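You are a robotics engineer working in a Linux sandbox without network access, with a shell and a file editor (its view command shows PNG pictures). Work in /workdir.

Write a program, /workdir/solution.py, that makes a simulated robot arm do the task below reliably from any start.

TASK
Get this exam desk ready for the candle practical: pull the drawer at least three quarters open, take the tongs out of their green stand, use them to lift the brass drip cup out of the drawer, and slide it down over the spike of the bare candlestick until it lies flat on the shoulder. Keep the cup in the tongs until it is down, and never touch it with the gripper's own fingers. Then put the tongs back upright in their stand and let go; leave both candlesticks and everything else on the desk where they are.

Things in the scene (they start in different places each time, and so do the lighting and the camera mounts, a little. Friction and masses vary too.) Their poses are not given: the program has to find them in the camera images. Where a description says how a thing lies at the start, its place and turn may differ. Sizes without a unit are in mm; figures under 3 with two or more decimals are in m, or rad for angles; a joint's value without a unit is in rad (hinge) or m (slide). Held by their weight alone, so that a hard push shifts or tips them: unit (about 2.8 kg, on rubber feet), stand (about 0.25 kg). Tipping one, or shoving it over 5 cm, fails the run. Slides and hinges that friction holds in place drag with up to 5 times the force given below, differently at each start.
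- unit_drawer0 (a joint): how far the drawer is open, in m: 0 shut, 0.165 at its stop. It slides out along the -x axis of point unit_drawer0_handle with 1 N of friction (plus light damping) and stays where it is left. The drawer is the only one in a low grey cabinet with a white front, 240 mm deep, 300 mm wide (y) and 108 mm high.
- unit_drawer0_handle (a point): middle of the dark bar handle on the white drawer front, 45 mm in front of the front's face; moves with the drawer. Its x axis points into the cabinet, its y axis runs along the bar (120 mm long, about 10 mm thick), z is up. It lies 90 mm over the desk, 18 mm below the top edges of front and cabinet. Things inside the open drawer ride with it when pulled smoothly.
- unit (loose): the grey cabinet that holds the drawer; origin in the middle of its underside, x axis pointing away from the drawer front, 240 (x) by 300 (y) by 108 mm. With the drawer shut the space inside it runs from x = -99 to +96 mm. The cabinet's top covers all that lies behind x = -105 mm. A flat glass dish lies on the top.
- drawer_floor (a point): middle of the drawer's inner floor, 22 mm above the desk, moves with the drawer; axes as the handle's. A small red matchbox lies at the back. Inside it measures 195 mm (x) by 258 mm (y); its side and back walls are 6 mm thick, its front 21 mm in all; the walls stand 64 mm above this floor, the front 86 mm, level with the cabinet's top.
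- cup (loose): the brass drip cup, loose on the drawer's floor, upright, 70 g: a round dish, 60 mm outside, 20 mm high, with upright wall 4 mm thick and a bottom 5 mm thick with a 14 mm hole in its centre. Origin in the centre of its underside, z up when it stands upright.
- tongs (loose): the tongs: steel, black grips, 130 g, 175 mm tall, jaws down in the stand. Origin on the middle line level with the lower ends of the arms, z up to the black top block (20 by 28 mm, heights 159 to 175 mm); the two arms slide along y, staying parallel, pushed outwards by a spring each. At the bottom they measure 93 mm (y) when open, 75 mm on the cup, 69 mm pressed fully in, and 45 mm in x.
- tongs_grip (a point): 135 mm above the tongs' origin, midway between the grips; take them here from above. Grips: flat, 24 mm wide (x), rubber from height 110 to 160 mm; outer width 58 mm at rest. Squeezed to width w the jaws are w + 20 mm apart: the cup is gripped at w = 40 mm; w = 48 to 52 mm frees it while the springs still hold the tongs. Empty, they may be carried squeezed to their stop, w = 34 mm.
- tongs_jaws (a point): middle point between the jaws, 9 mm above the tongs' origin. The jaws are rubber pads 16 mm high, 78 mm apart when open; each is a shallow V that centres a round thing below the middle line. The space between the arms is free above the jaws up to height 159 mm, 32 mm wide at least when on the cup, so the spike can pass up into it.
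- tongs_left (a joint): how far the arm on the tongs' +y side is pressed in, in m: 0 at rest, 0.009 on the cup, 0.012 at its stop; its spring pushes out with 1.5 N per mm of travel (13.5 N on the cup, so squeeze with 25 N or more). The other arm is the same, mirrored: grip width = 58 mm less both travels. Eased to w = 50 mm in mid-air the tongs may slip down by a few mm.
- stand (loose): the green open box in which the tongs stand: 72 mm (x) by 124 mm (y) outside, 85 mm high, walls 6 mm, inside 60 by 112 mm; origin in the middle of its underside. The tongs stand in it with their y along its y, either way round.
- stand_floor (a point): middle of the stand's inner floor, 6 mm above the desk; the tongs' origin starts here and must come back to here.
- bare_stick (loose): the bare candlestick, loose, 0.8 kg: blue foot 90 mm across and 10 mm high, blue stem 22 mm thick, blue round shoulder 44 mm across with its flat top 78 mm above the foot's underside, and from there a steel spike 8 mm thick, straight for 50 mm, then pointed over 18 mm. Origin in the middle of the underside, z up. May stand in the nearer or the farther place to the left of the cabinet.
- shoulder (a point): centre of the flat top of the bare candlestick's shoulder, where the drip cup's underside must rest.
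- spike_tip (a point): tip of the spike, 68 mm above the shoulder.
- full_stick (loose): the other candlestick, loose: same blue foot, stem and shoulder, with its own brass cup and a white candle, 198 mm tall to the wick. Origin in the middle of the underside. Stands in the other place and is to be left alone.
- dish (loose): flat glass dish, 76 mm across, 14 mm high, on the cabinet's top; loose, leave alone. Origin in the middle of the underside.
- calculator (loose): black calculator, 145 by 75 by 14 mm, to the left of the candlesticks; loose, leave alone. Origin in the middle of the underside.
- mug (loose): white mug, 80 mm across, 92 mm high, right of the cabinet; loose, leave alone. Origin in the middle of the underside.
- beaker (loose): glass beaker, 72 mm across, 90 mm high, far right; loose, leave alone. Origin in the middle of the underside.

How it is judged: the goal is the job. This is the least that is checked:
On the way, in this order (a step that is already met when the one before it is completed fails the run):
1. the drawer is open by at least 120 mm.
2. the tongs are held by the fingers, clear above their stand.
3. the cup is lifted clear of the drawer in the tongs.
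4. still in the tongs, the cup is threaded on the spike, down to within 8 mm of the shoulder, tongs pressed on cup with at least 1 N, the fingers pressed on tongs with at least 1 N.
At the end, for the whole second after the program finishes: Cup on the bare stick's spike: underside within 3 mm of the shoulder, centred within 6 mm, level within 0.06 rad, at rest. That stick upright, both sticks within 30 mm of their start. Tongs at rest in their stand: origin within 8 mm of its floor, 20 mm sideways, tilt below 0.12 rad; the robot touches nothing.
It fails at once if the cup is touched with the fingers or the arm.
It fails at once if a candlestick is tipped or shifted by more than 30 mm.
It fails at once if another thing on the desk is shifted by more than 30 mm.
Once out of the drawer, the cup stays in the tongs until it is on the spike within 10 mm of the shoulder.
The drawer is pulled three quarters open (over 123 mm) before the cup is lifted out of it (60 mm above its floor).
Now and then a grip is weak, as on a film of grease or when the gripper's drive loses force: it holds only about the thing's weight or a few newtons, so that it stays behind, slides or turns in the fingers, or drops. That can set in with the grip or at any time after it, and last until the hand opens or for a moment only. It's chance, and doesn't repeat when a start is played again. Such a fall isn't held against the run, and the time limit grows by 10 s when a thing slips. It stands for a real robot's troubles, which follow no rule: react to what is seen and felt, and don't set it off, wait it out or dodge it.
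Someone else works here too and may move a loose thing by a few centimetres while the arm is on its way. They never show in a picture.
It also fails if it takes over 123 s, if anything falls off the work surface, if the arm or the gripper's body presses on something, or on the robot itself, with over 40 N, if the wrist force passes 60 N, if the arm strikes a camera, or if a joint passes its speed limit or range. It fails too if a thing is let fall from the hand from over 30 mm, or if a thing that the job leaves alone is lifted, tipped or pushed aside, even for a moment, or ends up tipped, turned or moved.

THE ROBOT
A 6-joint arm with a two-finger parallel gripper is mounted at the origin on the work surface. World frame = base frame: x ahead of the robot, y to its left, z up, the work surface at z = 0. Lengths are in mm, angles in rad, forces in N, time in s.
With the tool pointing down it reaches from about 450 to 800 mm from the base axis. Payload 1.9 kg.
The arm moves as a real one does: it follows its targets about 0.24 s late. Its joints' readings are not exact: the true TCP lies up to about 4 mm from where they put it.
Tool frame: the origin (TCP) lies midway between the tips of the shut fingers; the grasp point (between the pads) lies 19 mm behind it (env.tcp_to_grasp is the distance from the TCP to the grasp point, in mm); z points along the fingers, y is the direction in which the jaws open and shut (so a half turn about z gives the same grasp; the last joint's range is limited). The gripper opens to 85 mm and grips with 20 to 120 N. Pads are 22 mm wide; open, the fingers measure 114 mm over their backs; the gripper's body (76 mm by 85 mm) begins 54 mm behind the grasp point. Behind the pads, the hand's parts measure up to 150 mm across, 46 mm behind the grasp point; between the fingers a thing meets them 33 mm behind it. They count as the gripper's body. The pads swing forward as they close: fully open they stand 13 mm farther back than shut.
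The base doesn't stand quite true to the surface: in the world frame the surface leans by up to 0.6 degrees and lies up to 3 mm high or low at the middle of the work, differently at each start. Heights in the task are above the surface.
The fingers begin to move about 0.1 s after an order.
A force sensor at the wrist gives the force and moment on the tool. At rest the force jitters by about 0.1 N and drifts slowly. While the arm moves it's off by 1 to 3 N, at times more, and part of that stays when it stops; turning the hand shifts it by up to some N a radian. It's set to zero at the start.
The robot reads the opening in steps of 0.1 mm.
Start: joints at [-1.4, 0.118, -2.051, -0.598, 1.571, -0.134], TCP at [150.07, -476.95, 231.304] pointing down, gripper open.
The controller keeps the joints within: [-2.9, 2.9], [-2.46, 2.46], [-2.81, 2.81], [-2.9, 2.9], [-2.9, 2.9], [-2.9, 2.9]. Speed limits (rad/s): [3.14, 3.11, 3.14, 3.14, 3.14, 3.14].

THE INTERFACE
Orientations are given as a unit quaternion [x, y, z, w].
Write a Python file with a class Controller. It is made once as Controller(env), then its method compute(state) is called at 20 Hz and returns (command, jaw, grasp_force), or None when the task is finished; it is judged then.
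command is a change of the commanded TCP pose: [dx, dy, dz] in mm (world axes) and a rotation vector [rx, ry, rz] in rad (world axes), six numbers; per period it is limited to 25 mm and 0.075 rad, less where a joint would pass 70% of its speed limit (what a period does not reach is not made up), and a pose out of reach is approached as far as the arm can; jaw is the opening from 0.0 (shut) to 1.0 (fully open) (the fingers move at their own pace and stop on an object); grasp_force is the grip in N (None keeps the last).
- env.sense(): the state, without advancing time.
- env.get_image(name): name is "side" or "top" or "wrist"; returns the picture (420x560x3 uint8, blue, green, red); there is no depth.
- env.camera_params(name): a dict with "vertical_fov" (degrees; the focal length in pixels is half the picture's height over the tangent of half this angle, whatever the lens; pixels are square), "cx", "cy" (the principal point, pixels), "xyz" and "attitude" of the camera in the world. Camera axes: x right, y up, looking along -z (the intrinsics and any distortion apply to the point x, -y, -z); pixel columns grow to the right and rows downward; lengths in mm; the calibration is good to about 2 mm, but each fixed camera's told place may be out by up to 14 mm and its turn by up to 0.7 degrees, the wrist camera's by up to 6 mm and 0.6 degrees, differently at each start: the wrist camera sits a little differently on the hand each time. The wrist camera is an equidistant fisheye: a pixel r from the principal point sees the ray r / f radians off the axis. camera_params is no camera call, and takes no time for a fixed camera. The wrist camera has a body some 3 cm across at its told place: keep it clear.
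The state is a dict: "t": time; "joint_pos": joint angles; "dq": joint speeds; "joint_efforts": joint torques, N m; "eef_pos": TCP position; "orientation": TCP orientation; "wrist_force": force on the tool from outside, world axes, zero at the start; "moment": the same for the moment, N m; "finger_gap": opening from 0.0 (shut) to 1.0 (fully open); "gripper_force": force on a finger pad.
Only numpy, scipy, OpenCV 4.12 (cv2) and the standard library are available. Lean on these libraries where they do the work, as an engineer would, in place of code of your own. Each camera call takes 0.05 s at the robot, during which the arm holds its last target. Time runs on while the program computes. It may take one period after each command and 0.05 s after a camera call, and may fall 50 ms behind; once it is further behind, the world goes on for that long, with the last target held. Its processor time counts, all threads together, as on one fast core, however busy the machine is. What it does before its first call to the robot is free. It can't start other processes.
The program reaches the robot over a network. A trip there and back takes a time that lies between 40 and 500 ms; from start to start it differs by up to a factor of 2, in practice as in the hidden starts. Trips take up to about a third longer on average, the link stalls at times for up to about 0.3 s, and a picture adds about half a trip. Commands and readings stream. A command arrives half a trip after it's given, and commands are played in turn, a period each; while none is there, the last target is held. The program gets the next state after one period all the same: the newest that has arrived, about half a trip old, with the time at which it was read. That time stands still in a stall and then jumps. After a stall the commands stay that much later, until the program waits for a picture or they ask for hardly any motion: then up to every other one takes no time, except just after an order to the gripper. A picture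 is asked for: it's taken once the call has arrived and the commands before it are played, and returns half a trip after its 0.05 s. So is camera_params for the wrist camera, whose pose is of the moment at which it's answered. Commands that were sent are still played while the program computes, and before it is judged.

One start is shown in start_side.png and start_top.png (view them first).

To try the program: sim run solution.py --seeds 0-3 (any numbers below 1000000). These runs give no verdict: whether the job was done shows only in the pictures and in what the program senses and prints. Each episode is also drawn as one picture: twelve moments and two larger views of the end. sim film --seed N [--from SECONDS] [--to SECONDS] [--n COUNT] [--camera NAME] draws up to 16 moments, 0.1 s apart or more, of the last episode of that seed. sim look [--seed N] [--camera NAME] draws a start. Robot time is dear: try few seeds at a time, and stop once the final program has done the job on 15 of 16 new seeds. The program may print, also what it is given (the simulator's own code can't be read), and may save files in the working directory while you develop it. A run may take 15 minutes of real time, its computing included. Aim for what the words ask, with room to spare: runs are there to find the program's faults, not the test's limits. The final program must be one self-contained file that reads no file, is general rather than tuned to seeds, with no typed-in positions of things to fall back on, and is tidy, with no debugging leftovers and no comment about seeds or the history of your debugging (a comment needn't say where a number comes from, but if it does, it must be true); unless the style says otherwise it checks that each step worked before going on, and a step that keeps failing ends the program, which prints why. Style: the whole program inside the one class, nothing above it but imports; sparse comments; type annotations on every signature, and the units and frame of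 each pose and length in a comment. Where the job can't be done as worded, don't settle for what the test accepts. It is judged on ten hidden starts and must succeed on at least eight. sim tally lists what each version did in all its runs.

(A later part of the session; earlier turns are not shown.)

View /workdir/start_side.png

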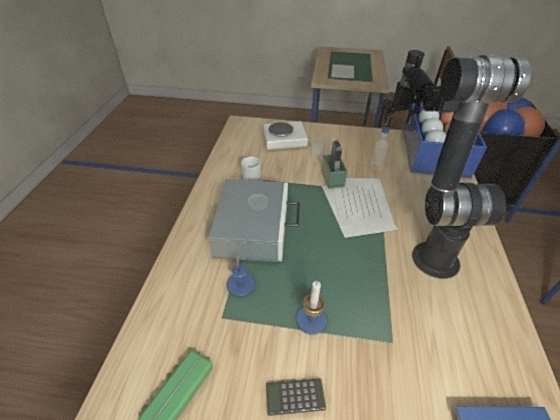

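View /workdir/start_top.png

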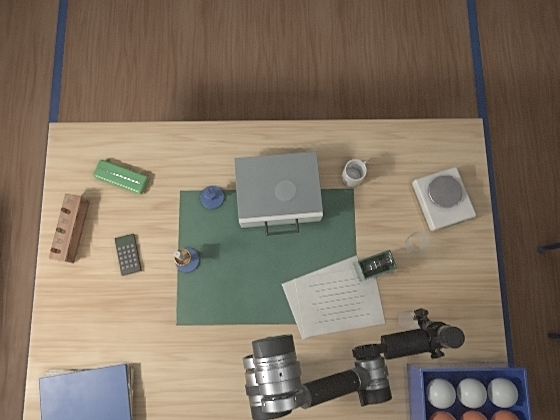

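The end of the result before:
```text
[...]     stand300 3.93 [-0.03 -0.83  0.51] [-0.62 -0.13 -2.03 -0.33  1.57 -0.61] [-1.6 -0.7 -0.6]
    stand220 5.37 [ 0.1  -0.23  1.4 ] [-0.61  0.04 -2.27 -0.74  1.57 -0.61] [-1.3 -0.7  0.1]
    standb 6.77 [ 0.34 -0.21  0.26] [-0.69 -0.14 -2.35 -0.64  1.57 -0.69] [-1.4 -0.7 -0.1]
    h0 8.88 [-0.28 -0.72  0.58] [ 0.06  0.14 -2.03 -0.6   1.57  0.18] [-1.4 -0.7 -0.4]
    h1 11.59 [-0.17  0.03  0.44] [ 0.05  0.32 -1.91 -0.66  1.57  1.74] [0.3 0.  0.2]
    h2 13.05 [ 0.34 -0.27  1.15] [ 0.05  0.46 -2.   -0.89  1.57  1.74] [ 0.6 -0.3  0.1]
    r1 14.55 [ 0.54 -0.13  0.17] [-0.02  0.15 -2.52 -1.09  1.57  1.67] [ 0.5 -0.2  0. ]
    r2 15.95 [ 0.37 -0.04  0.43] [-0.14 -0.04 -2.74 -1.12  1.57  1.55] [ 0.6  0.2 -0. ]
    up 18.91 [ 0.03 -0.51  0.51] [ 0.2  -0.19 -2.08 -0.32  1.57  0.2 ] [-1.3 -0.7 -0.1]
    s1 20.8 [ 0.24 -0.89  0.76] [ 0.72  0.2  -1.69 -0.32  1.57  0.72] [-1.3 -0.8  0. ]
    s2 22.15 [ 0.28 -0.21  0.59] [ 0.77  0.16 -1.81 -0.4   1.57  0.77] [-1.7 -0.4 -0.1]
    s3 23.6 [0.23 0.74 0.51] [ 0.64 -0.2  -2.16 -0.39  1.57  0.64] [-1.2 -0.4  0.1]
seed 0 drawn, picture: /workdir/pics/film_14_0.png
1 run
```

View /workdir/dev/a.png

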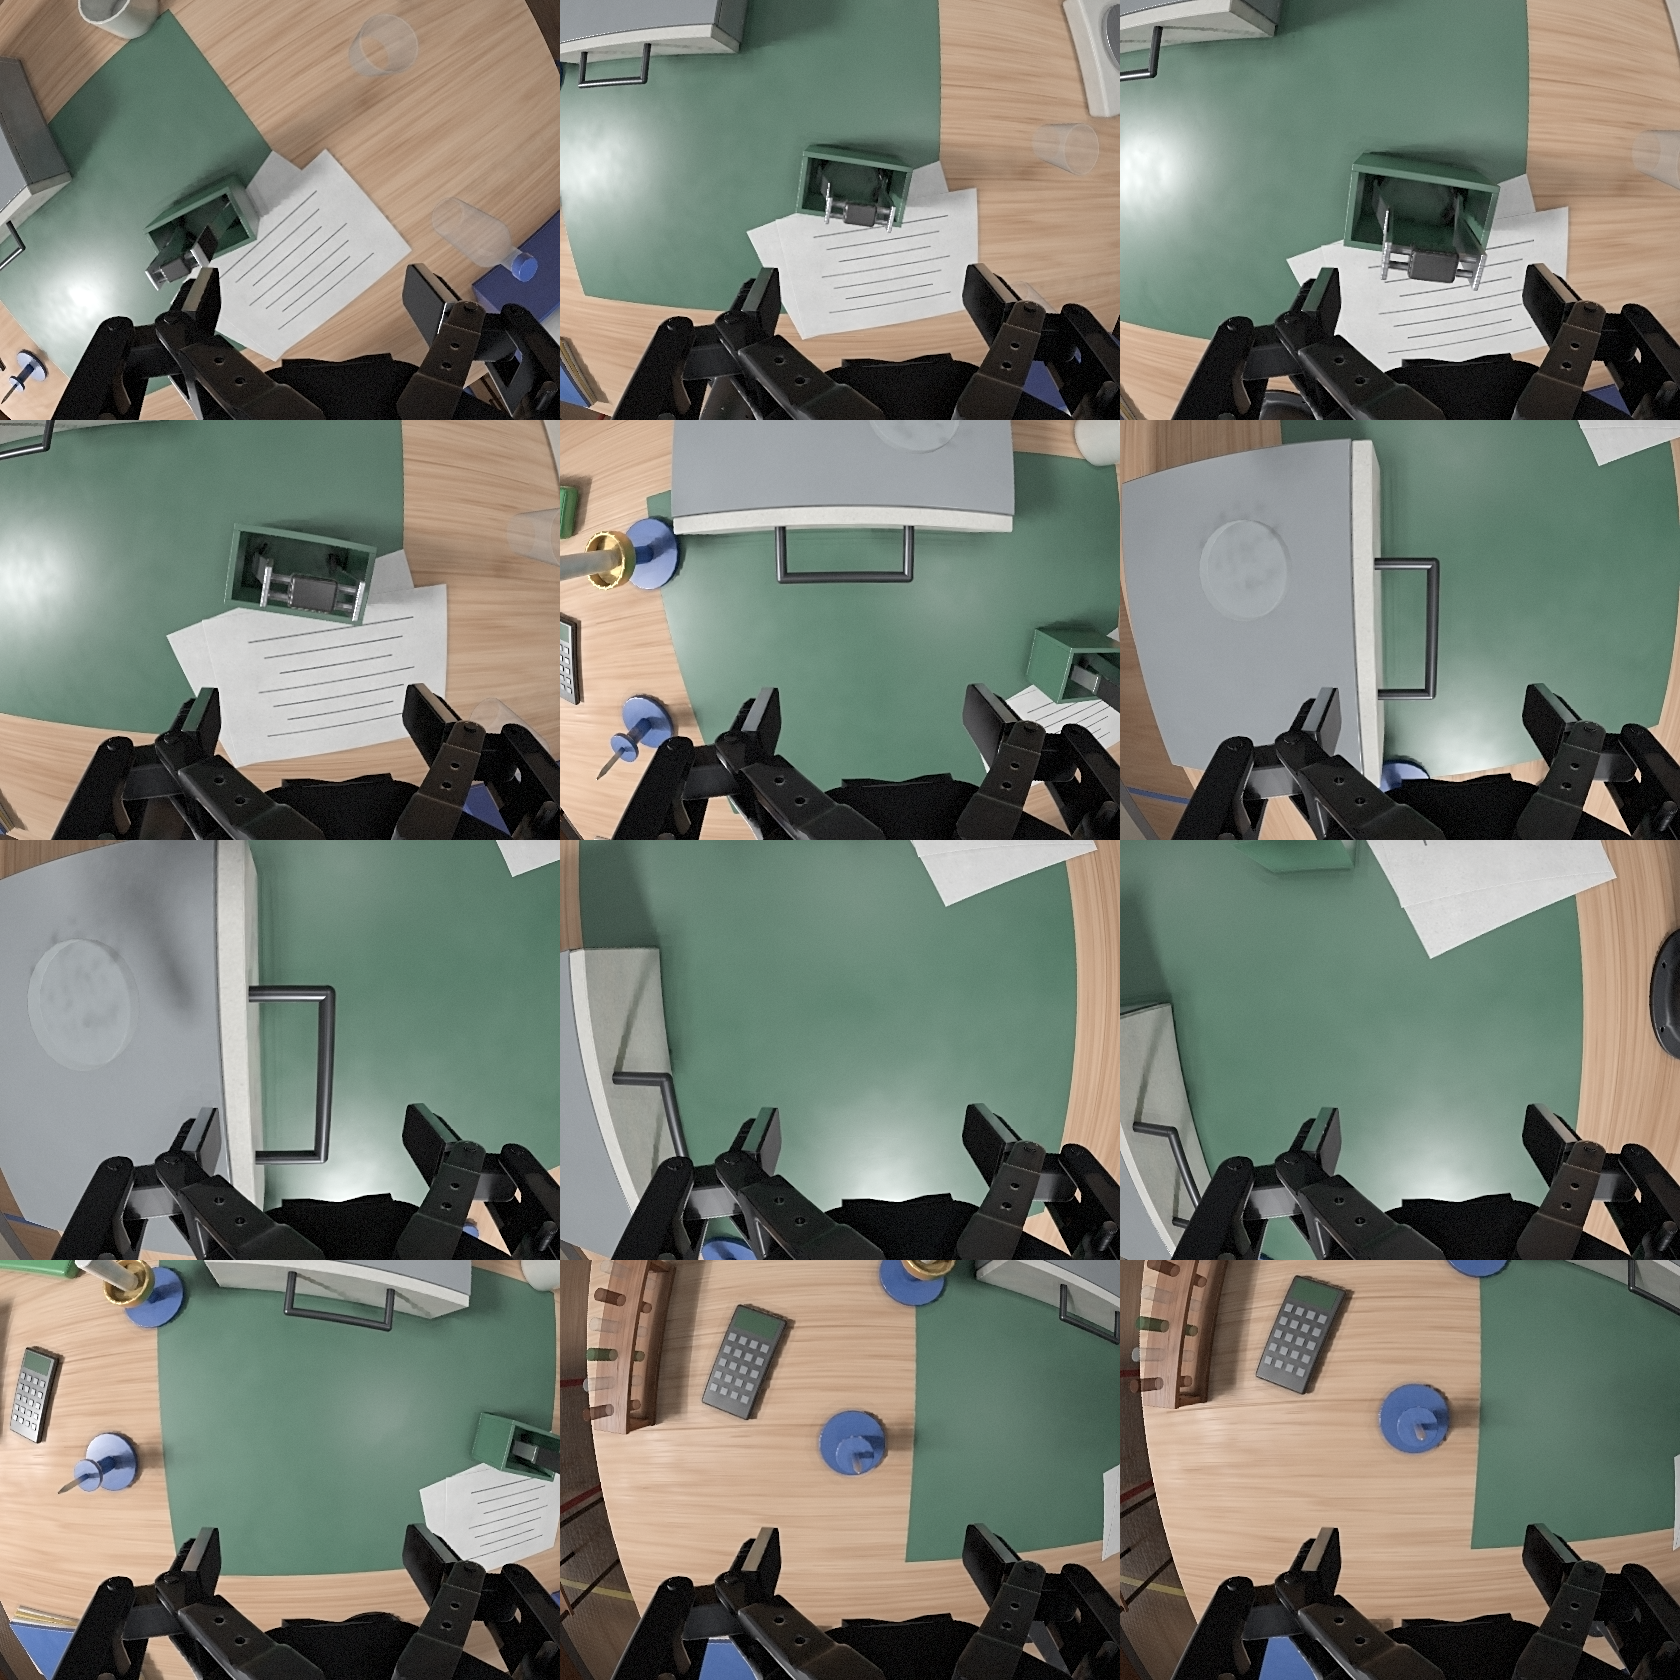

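```bash
cd /workdir; cat > dev/v1.py <<'E'
import pickle,cv2,numpy as np
from scipy.optimize import least_squares
l,p=pickle.load(open('dev/d1/a.pkl','rb'))
q=np.array([s['joint_pos'] for s in l]);P=np.array([s['eef_pos'] for s in l])
r=P[:,0]*np.cos(q[:,0])+P[:,1]*np.sin(q[:,0]); t=-P[:,0]*np.sin(q[:,0])+P[:,1]*np.cos(q[:,0]); print(t.mean(),t.std())
a=q[:,1];b=q[:,1]-q[:,2];c=b+q[:,3]
A=np.c_[np.sin(a),np.cos(a),np.sin(b),np.cos(b),np.ones(len(a))]
print(c.mean(),c.std())
for y in (r,P[:,2]):
    x=np.linalg.lstsq(A,y,rcond=None)[0];print(x.round(1),(A@x-y).std())
Z=lambda i,x,y,w=200,h=190:cv2.resize(p[i][1][y:y+h,x:x+w],None,fx=4,fy=4,interpolation=cv2.INTER_CUBIC)
cv2.imwrite('dev/a.png',np.vstack([np.hstack([Z(3,200,130),Z(4,200,60)]),np.hstack([Z(12,200,70),Z(10,10,130)])]))
E
python3 dev/v1.py
```

View /workdir/dev/a.png

```text
66.72246133987142 0.15934082912404474
1.570765450440476 0.0033964849263812
[354.6  -9.7 289.8   0.9 224.3] 0.6542981770861968
[-2.400e+00  3.477e+02 -3.000e-01  2.910e+02  5.010e+01] 0.6265410591488476
```

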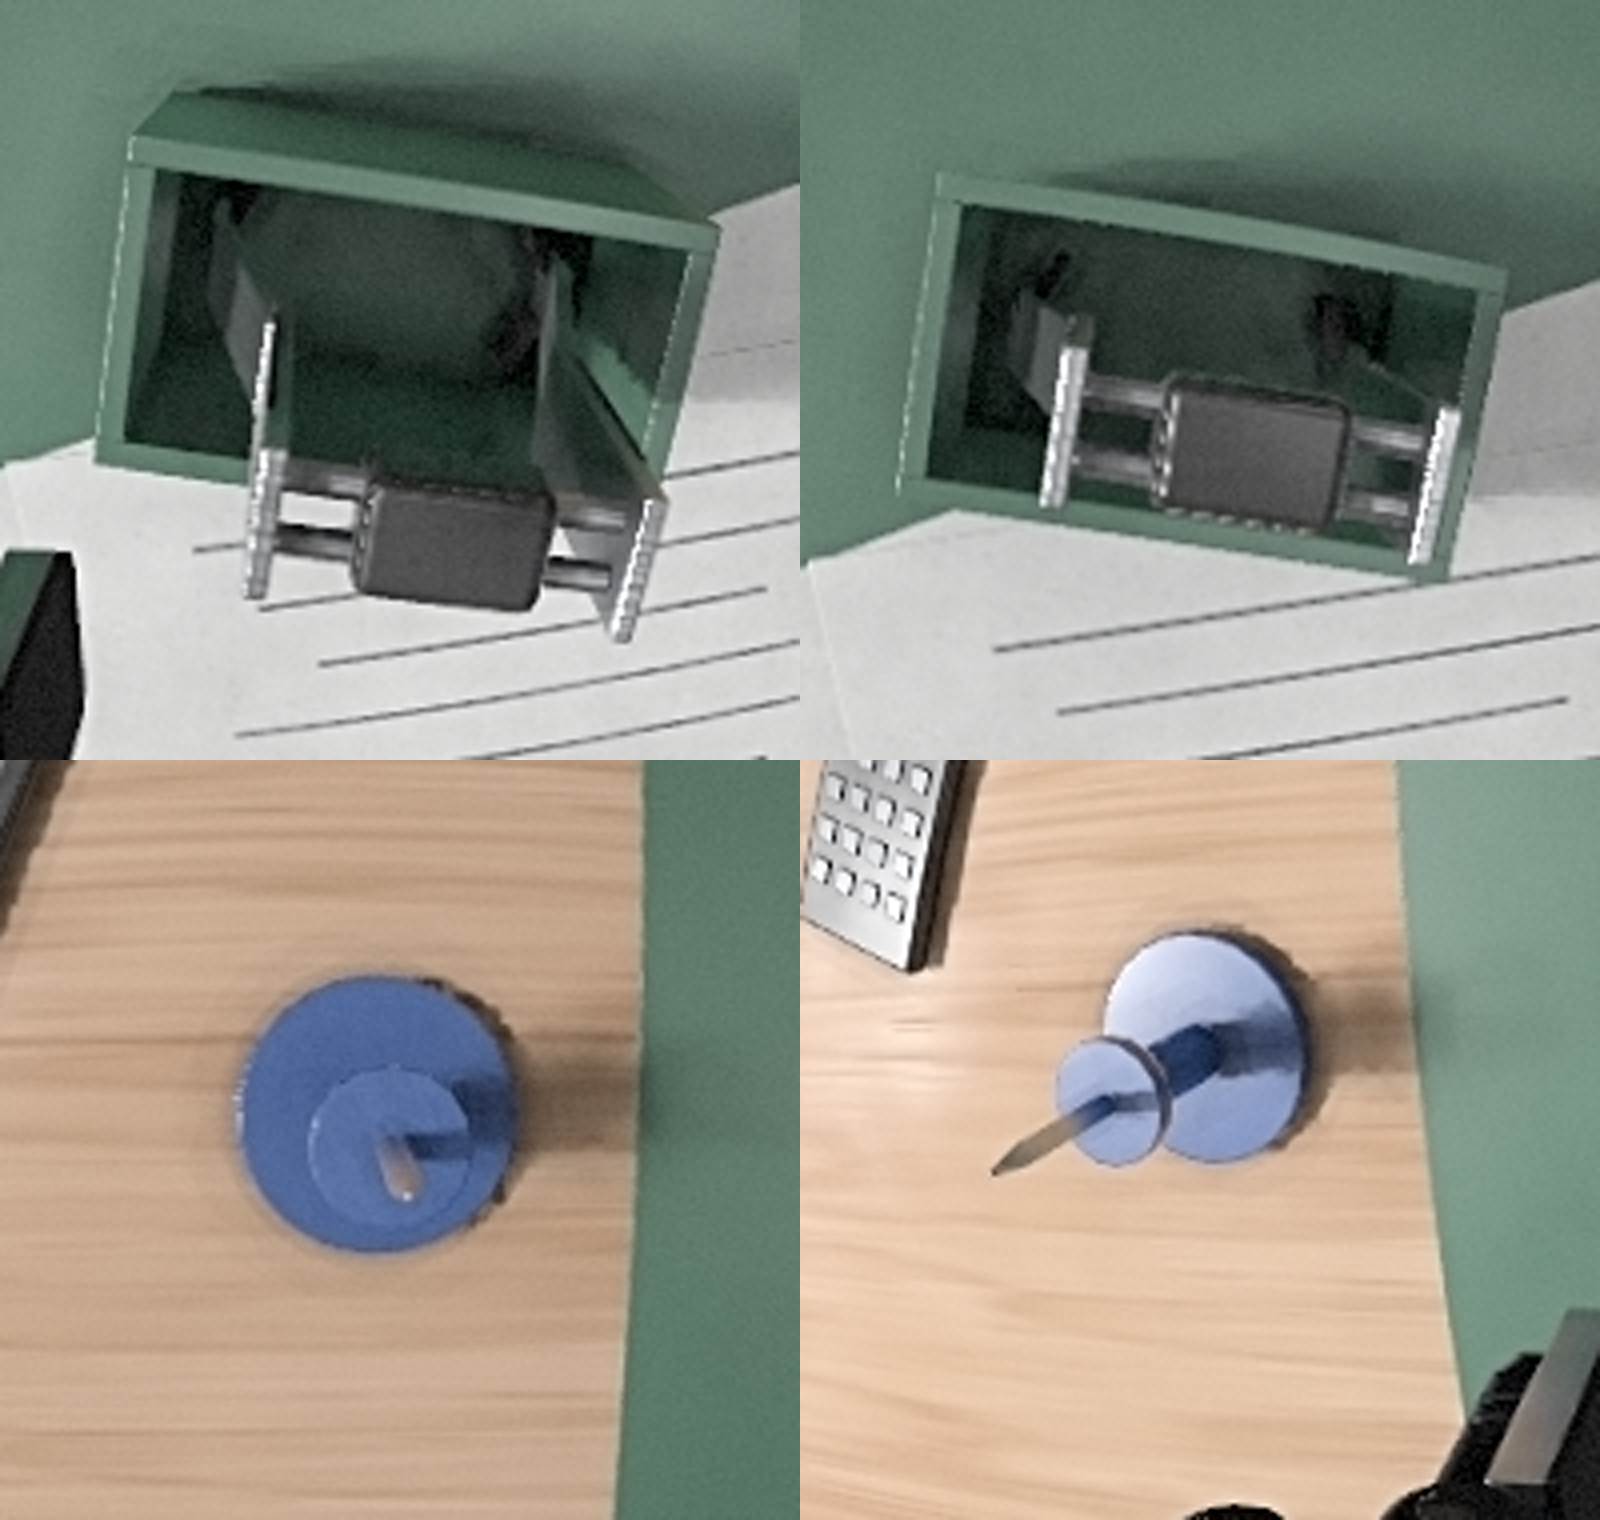

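```bash
cd /workdir; cat > dev/v2.py <<'E'
import pickle,glob,cv2,numpy as np
from scipy.spatial.transform import Rotation as R
D=[pickle.load(open(f,'rb')) for f in sorted(glob.glob('dev/d0/*.pkl'))]
p=D[0]['wrist'][0];st=D[0]['st'];Rt=R.from_quat(st['orientation'])
c=Rt.inv().apply(p['xyz']-st['eef_pos']);Rc=Rt.inv()*R.from_quat(p['attitude'])
f=210/np.tan(np.radians(p['vertical_fov']/2))
def pr(P):
    q=Rc.inv().apply(np.array(P,float)-c)*[1,-1,-1];r=np.hypot(q[:,0],q[:,1]);k=f*np.arctan2(r,q[:,2])/r
    return np.c_[p['cx']+k*q[:,0],p['cy']+k*q[:,1]]
T=[]
for d in D[:6]:
    im=cv2.resize(d['wrist'][1][250:360,160:480],None,fx=3,fy=3,interpolation=cv2.INTER_CUBIC)
    for s in (1,-1):
        for L in ([(11,50*s,-50),(11,50*s,-13),(11,42.5*s,-13),(-11,42.5*s,-13),(-11,42.5*s,-50)],[(11,42.5*s,-13),(11,42.5*s,-50)]):
            u=(pr(L)-[160,250]+.5)*3-.5
            cv2.polylines(im,[u.round().astype('i4')],False,(0,0,255),1)
    T.append(im)
cv2.imwrite('dev/a.png',np.vstack([np.hstack(T[i:i+2]) for i in range(0,6,2)]))
E
python3 dev/v2.py
```

View /workdir/dev/a.png

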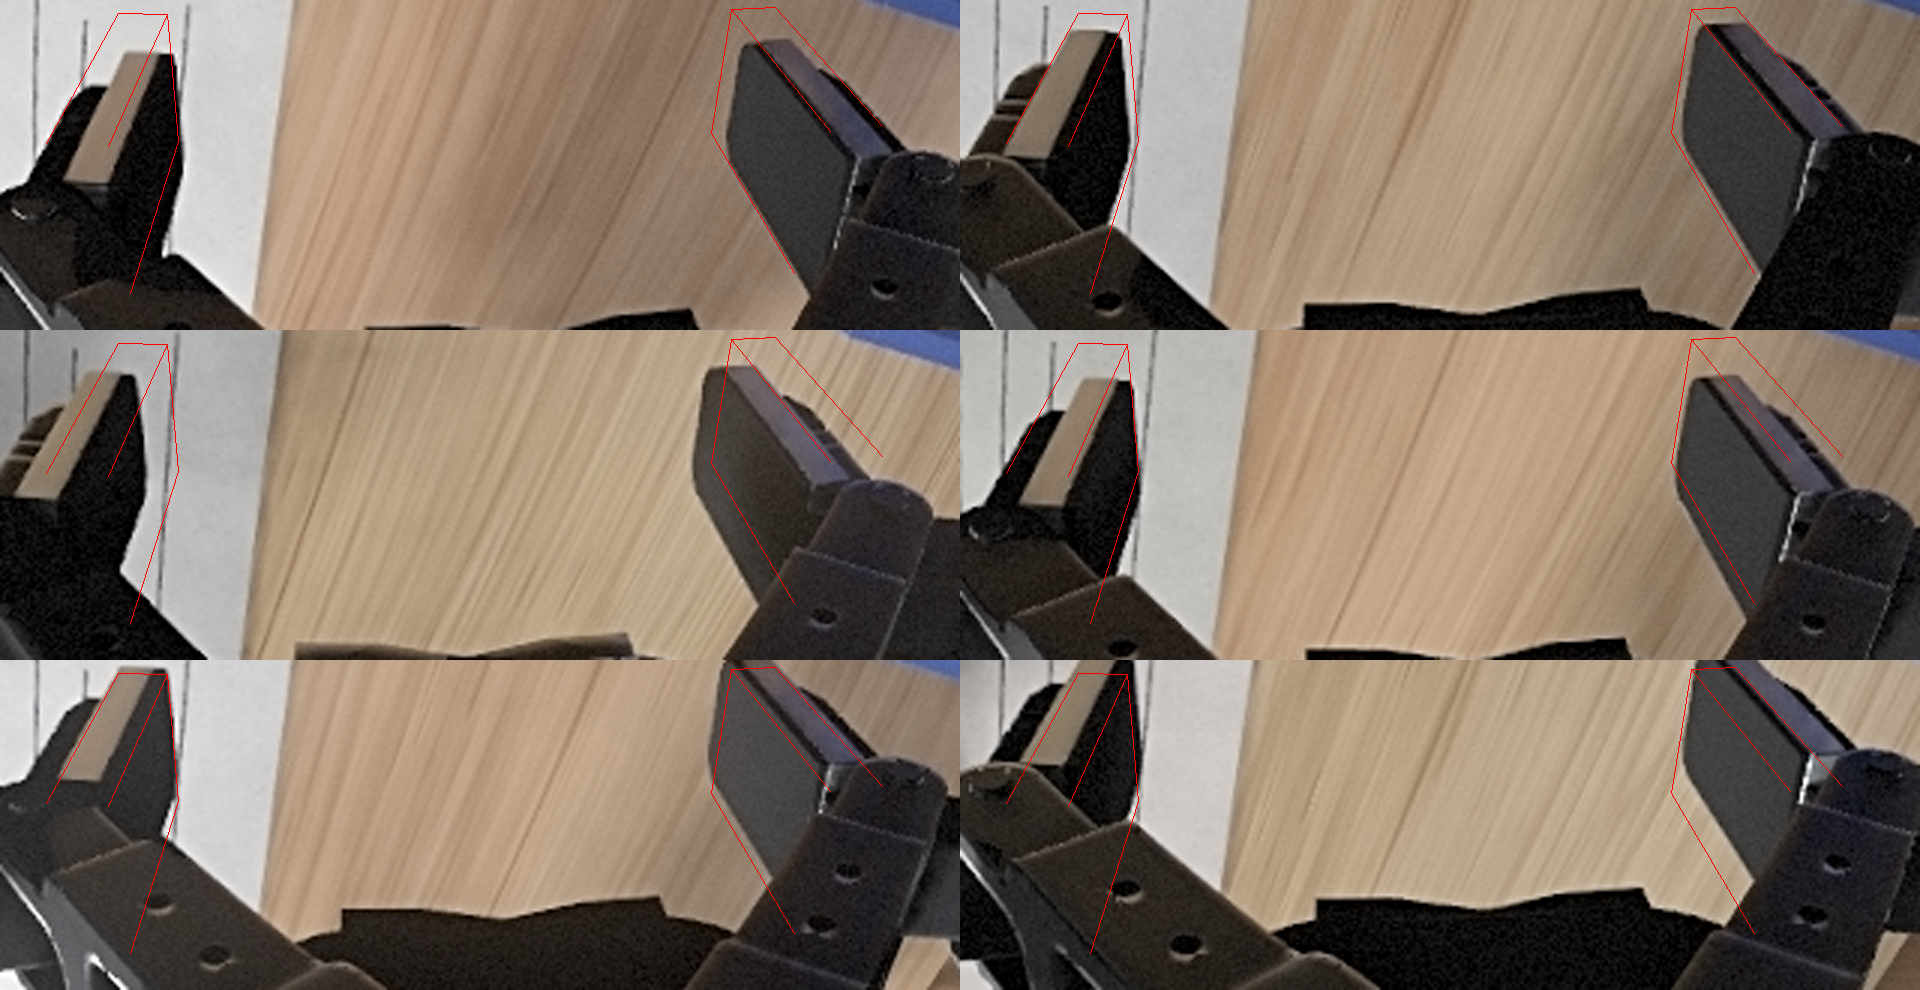

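```bash
cd /workdir; cat > dev/vis.py <<'E'
from __future__ import annotations
from typing import NamedTuple, Sequence
import cv2, numpy as np
from scipy.optimize import least_squares
from scipy.spatial.transform import Rotation
class V:
    class View(NamedTuple):
        image: np.ndarray
        pos: np.ndarray
        rot: np.ndarray
        focal: float
        centre: np.ndarray
        fisheye: bool

    @staticmethod
    def project(view, points):
        ray = (points - view.pos) @ view.rot * [1, -1, -1]
        off_axis = np.hypot(ray[:, 0], ray[:, 1]) + 1e-9
        scale = np.arctan2(off_axis, ray[:, 2]) / off_axis if view.fisheye else 1 / ray[:, 2]
        return view.centre + view.focal * scale[:, None] * ray[:, :2]

    @staticmethod
    def place(pose, points):
        return Rotation.from_euler("xyz", pose[3:]).apply(points) + pose[:3]

    @staticmethod
    def line(corners, sign=0, step=3.0):
        rows = []
        corners = np.asarray(corners, float)
        for a, b in zip(corners[:-1], corners[1:]):
            length = np.linalg.norm(b - a)
            n = max(1, round(length / step))
            rows += [[*(a + (b - a) * (i + 0.5) / n), *((b - a) / length), sign] for i in range(n)]
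        return np.array(rows)

    @classmethod
    def box(cls, x, y, z, sign=0, step=3.0):
        return cls.line([(x[0], y[0], z), (x[1], y[0], z), (x[1], y[1], z), (x[0], y[1], z), (x[0], y[0], z)], sign, step)

    @staticmethod
    def ring(radius, z, sign=0, n=60):
        a = np.linspace(0, 2 * np.pi, n, endpoint=False)
        c, s, one = np.cos(a), np.sin(a), np.ones(n)
        return np.c_[radius * c, radius * s, z * one, -s, c, 0 * one, sign * one]

    @staticmethod
    def sample(image, pixels):
        return cv2.remap(image, pixels.astype(np.float32), None, cv2.INTER_LINEAR, borderMode=cv2.BORDER_REPLICATE)

    @classmethod
    def search(cls, view, edges, guess, reach, turn, cell, soft=6.0):
        level = float(np.median(edges[:, 2])) + guess[2]
        size = np.hypot(edges[:, 0], edges[:, 1]).max()
        half = int(size / cell) + 3
        span = half + int(reach / cell)
        grid = np.mgrid[-span:span + 1, -span:span + 1][::-1].reshape(2, -1).T * cell + guess[:2]
        pixels = cls.project(view, np.c_[grid, np.full(len(grid), level)])
        flat = cv2.GaussianBlur(cls.sample(view.image, pixels.reshape(2 * span + 1, -1, 2)), (0, 0), 0.8)
        gx, gy = (np.atleast_3d(cv2.Sobel(flat, -1, *d, scale=1 / 8)) for d in ((1, 0), (0, 1)))
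        power = (gx ** 2 + gy ** 2).mean(2) + soft ** 2
        field = np.dstack([gx.mean(2) / np.sqrt(power), gy.mean(2) / np.sqrt(power),
                           (gx ** 2 - gy ** 2).mean(2) / power, (2 * gx * gy).mean(2) / power])
        best, best_score = guess, -1.0
        count = int(np.ceil(turn * size / cell / 1.5))
        for yaw in guess[5] + np.linspace(-turn, turn, 2 * count + 1):
            pose = np.r_[guess[:5], yaw]
            ends = [cls.place(pose, edges[:, :3] + k * edges[:, 3:6]) - view.pos for k in (0, 1)]
            a, b = (view.pos[:2] + e[:, :2] * (level - view.pos[2]) / e[:, 2:] for e in ends)
            normal = np.arctan2(*(b - a).T[::-1]) - np.pi / 2
            sign, free = edges[:, 6], edges[:, 6] == 0
            col, row = np.clip(np.rint((a - guess[:2]) / cell).astype(int) + half, 0, 2 * half).T
            template = np.zeros((2 * half + 1, 2 * half + 1, 4), np.float32)
            np.add.at(template, (row, col), np.c_[sign * np.cos(normal), sign * np.sin(normal),
                                                  free * np.cos(2 * normal), free * np.sin(2 * normal)])
            _, score, _, at = cv2.minMaxLoc(cv2.matchTemplate(field, template / len(edges), cv2.TM_CCORR))
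            if score > best_score:
                pose[:2] += (np.array(at) - (span - half)) * cell
                best, best_score = pose, score
        return best, best_score

    @classmethod
    def edge_points(cls, view, edges, pose, reach):
        at = cls.project(view, cls.place(pose, edges[:, :3]))
        along = cls.project(view, cls.place(pose, edges[:, :3] + edges[:, 3:6])) - at
        normal = along[:, ::-1] * [-1, 1] / np.linalg.norm(along, axis=1, keepdims=True)
        steps = np.arange(-reach - 1, reach + 1.1, 0.5)
        profile = np.atleast_3d(cls.sample(view.image, at[:, None] + steps[:, None] * normal[:, None]))
        slope = profile[:, 2:] - profile[:, :-2]
        strength = np.where(edges[:, 6:] == 0, np.sqrt((slope ** 2).mean(2)), edges[:, 6:] * slope.mean(2))
        left, mid, right = strength[:, :-2], strength[:, 1:-1], strength[:, 2:]
        steps = steps[2:-2]
        peaks = mid * ((mid >= left) & (mid > right)) * np.exp(-0.5 * (steps / reach) ** 2)
        pick = np.arange(len(at)), peaks.argmax(1)
        shift = steps[pick[1]] + 0.25 * (right - left)[pick] / np.maximum((2 * mid - left - right)[pick], 1e-6)
        inside = ((at > 3) & (at < np.array(view.image.shape[1::-1]) - 4)).all(1)
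        good = inside & (peaks[pick] > 2.5)
        return good, at + np.where(good, shift, 0)[:, None] * normal, normal

    @classmethod
    def fit(cls, sights, guess, sigma, reaches=(4, 2.5, 2)):
        pose = guess
        sigma = np.asarray(sigma, float)
        free = sigma > 0
        for reach in reaches:
            found = [(view, edges, *cls.edge_points(view, edges, pose, reach)) for view, edges in sights]
            def posed(x):
                out = guess.copy(); out[free] += x * sigma[free]
                return out
            def misfit(x):
                return np.concatenate([((cls.project(view, cls.place(posed(x), edges[:, :3])) - at) * normal).sum(1)[good]
                                       for view, edges, good, at, normal in found])
            x = least_squares(lambda x: np.r_[2 * np.arcsinh(misfit(x) / 0.6) / 2, x], (pose - guess)[free] / sigma[free], loss="soft_l1", max_nfev=8, xtol=1e-3).x
            pose = posed(x)
        return pose, float((np.abs(misfit(x)) < 0.8).sum() / sum(len(e) for _, e in sights))
FLIP=Rotation.from_euler('x',np.pi)
def mk(p,im,fish):
    return V.View(cv2.GaussianBlur(im.astype('f4'),(0,0),0.7),np.array(p['xyz']),Rotation.from_quat(p['attitude']).as_matrix(),210/np.tan(np.radians(p['vertical_fov']/2)),np.array([p['cx'],p['cy']]),fish)
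def draw(view,edges,pose,k=3,size=None,im=None):
    u=V.project(view,V.place(pose,edges[:,:3]));c=((u.min(0)+u.max(0))/2).astype(int)
    w,h=size or (160,120)
    x0,y0=c[0]-w//2,c[1]-h//2
    im=view.image if im is None else im
    im=np.clip(im,0,255).astype('u1')
    if im.ndim==2: im=cv2.cvtColor(im,cv2.COLOR_GRAY2BGR)
    o=cv2.warpAffine(im,np.array([[k,0,-k*x0],[0,k,-k*y0]],float),(w*k,h*k),flags=cv2.INTER_CUBIC)
    for q in (u-[x0,y0])*k: cv2.circle(o,tuple(np.rint(q).astype(int)),1,(0,0,255),-1)
    return o
def tile(T,n,f='dev/a.png'):
    T=list(T)
    while len(T)%n: T.append(np.zeros_like(T[0]))
    cv2.imwrite(f,np.vstack([np.hstack(T[i:i+n]) for i in range(0,len(T),n)]))
E
cat > dev/t1.py <<'E'
import pickle,glob,time
from vis import *
np.set_printoptions(precision=2,suppress=True,linewidth=200)
D=[pickle.load(open(f,'rb')) for f in sorted(glob.glob('dev/d0/*.pkl'))]
# hand frame: x to camera, y left in image, z up
pads=np.vstack([V.line([(11,49.5,13),(11,43,13)],-1,1),V.line([(9,42.5,13),(-9,42.5,13)],-1,1.5)*[1,1,1,1,1,1,-1]*[1,1,1,-1,-1,-1,-1],
 V.line([(11,-43,13),(11,-49.5,13)],-1,1),V.line([(-9,-42.5,13),(9,-42.5,13)],-1,1.5),
 V.line([(-11,42.5,15),(-11,42.5,35)],-1,2),V.line([(-11,-42.5,35),(-11,-42.5,15)],-1,2)])
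pads=np.vstack([V.line([(11,49.5,13),(11,43.5,13)],-1,1),V.line([(9,42.5,13),(-9,42.5,13)],-1,1.5),
 V.line([(11,-43.5,13),(11,-49.5,13)],-1,1),V.line([(-9,-42.5,13),(9,-42.5,13)],-1,1.5),
 V.line([(-11,42.5,15),(-11,42.5,35)],-1,2),V.line([(-11,-42.5,35),(-11,-42.5,15)],-1,2)])
T=[];U=[]
cab=np.vstack([V.box((-120,120),(-150,150),108,0,6),V.line([(-105,-150,108),(-105,150,108)],-1,6)])
stand=np.vstack([V.box((-30,30),(-56,56),85,1),V.box((-36,36),(-62,62),85,0,6)])
PP=[]
for d in D:
    v=mk(*d['wrist'],True);st=d['st'];H=(Rotation.from_quat(st['orientation'])*FLIP).as_matrix()
    v=v._replace(pos=(v.pos-st['eef_pos'])@H,rot=H.T@v.rot)
    t=time.time()
    g,s=V.search(v,pads,np.zeros(6),12,0,0.7)
    p,q=V.fit([(v,pads)],g,[5,5,5,0,0,.01],(5,3,2))
    print('pads',g[:2],round(s,2),p[:3],np.degrees(p[5]).round(2),round(q,2),round(time.time()-t,3));PP.append(p)
    T.append(draw(v,pads,p,2,(280,100)))
    v=mk(*d['top'],False);t=time.time()
    g,s=V.search(v,cab,np.array([650,0,0,0,0,0.]),350,.5,5,3);U.append(draw(v,cab,g,2,(120,120)))
    g2,s2=V.search(v,stand,np.array([500,-300,0,0,0,0.]),300,1.57,3,3);U.append(draw(v,stand,g2,4,(60,60)))
    print('    top',g,round(s,2),g2,round(s2,2),round(time.time()-t,3))
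print(np.mean(PP,0),np.std(PP,0))
tile(T,3);tile(U,6,'dev/b.png')
E
python3 dev/t1.py
```

View /workdir/dev/a.png

View /workdir/dev/b.png

```text
pads [-5.6 -2.1] 0.83 [-4.27 -1.15  3.34] 0.26 0.71 0.026
    top [715.    80.     0.     0.     0.    -0.12] 0.83 [ 398.   -201.      0.      0.      0.     -0.19] 0.73 0.45
pads [-2.8 -2.1] 0.69 [-2.58 -1.33  0.34] 0.19 0.5 0.018
    top [655.  20.   0.   0.   0.   0.] 0.88 [ 431.   -306.      0.      0.      0.      0.19] 0.79 0.464
pads [-4.2  4.2] 0.9 [-3.37  4.58  2.6 ] 0.11 0.59 0.017
    top [660.   135.     0.     0.     0.     0.12] 0.87 [ 377.   -252.      0.      0.      0.     -0.25] 0.8 0.458
pads [-5.6 -0.7] 0.92 [-5.53 -0.32  1.09] -0.53 0.61 0.017
    top [690.   -85.     0.     0.     0.    -0.12] 0.88 [ 431.   -369.      0.      0.      0.     -0.06] 0.86 0.452
pads [2.1 0.7] 0.77 [ 1.42 -0.22 -0.05] 0.36 0.59 0.016
    top [735.   120.     0.     0.     0.    -0.12] 0.82 [ 425.   -162.      0.      0.      0.     -0.25] 0.65 0.438
pads [ 3.5 -1.4] 0.85 [ 3.13 -0.95 -0.82] -0.26 0.62 0.016
    top [655.   125.     0.     0.     0.    -0.08] 0.85 [ 383.   -228.      0.      0.      0.      0.13] 0.75 0.443
pads [-2.1  2.1] 0.77 [-1.11  2.27  3.12] 0.21 0.61 0.019
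    top [665.     5.     0.     0.     0.    -0.08] 0.84 [ 386.   -315.      0.      0.      0.      0.13] 0.83 0.435
pads [-3.5 -2.8] 0.6 [-2.42 -2.43  3.52] 0.18 0.46 0.017
    top [675.   -70.     0.     0.     0.    -0.04] 0.8 [ 416.   -420.      0.      0.      0.      0.25] 0.79 0.448
pads [-3.5  2.8] 0.78 [-2.63  2.61  3.04] -0.49 0.64 0.015
    top [740.    30.     0.     0.     0.     0.08] 0.86 [ 461.   -354.      0.      0.      0.      0.06] 0.77 0.468
pads [-2.1 -2.8] 0.8 [-1.08 -1.82  3.28] -0.15 0.64 0.017
    top [725.    50.     0.     0.     0.     0.04] 0.86 [ 452.   -276.      0.      0.      0.     -0.19] 0.73 0.47
pads [-3.5  4.2] 0.93 [-4.57  4.38 -1.26] 0.22 0.62 0.017
    top [690.   -70.     0.     0.     0.    -0.08] 0.84 [ 419.   -405.      0.      0.      0.     -0.31] 0.82 0.475
pads [-5.6 -1.4] 0.93 [-5.72 -1.16  0.16] -0.36 0.61 0.018
    top [640.   125.     0.     0.     0.    -0.12] 0.86 [ 401.   -189.      0.      0.      0.      0.25] 0.74 0.483
[-2.39  0.37  1.53  0.    0.   -0.  ] [2.56 2.33 1.72 0.   0.   0.01]
```

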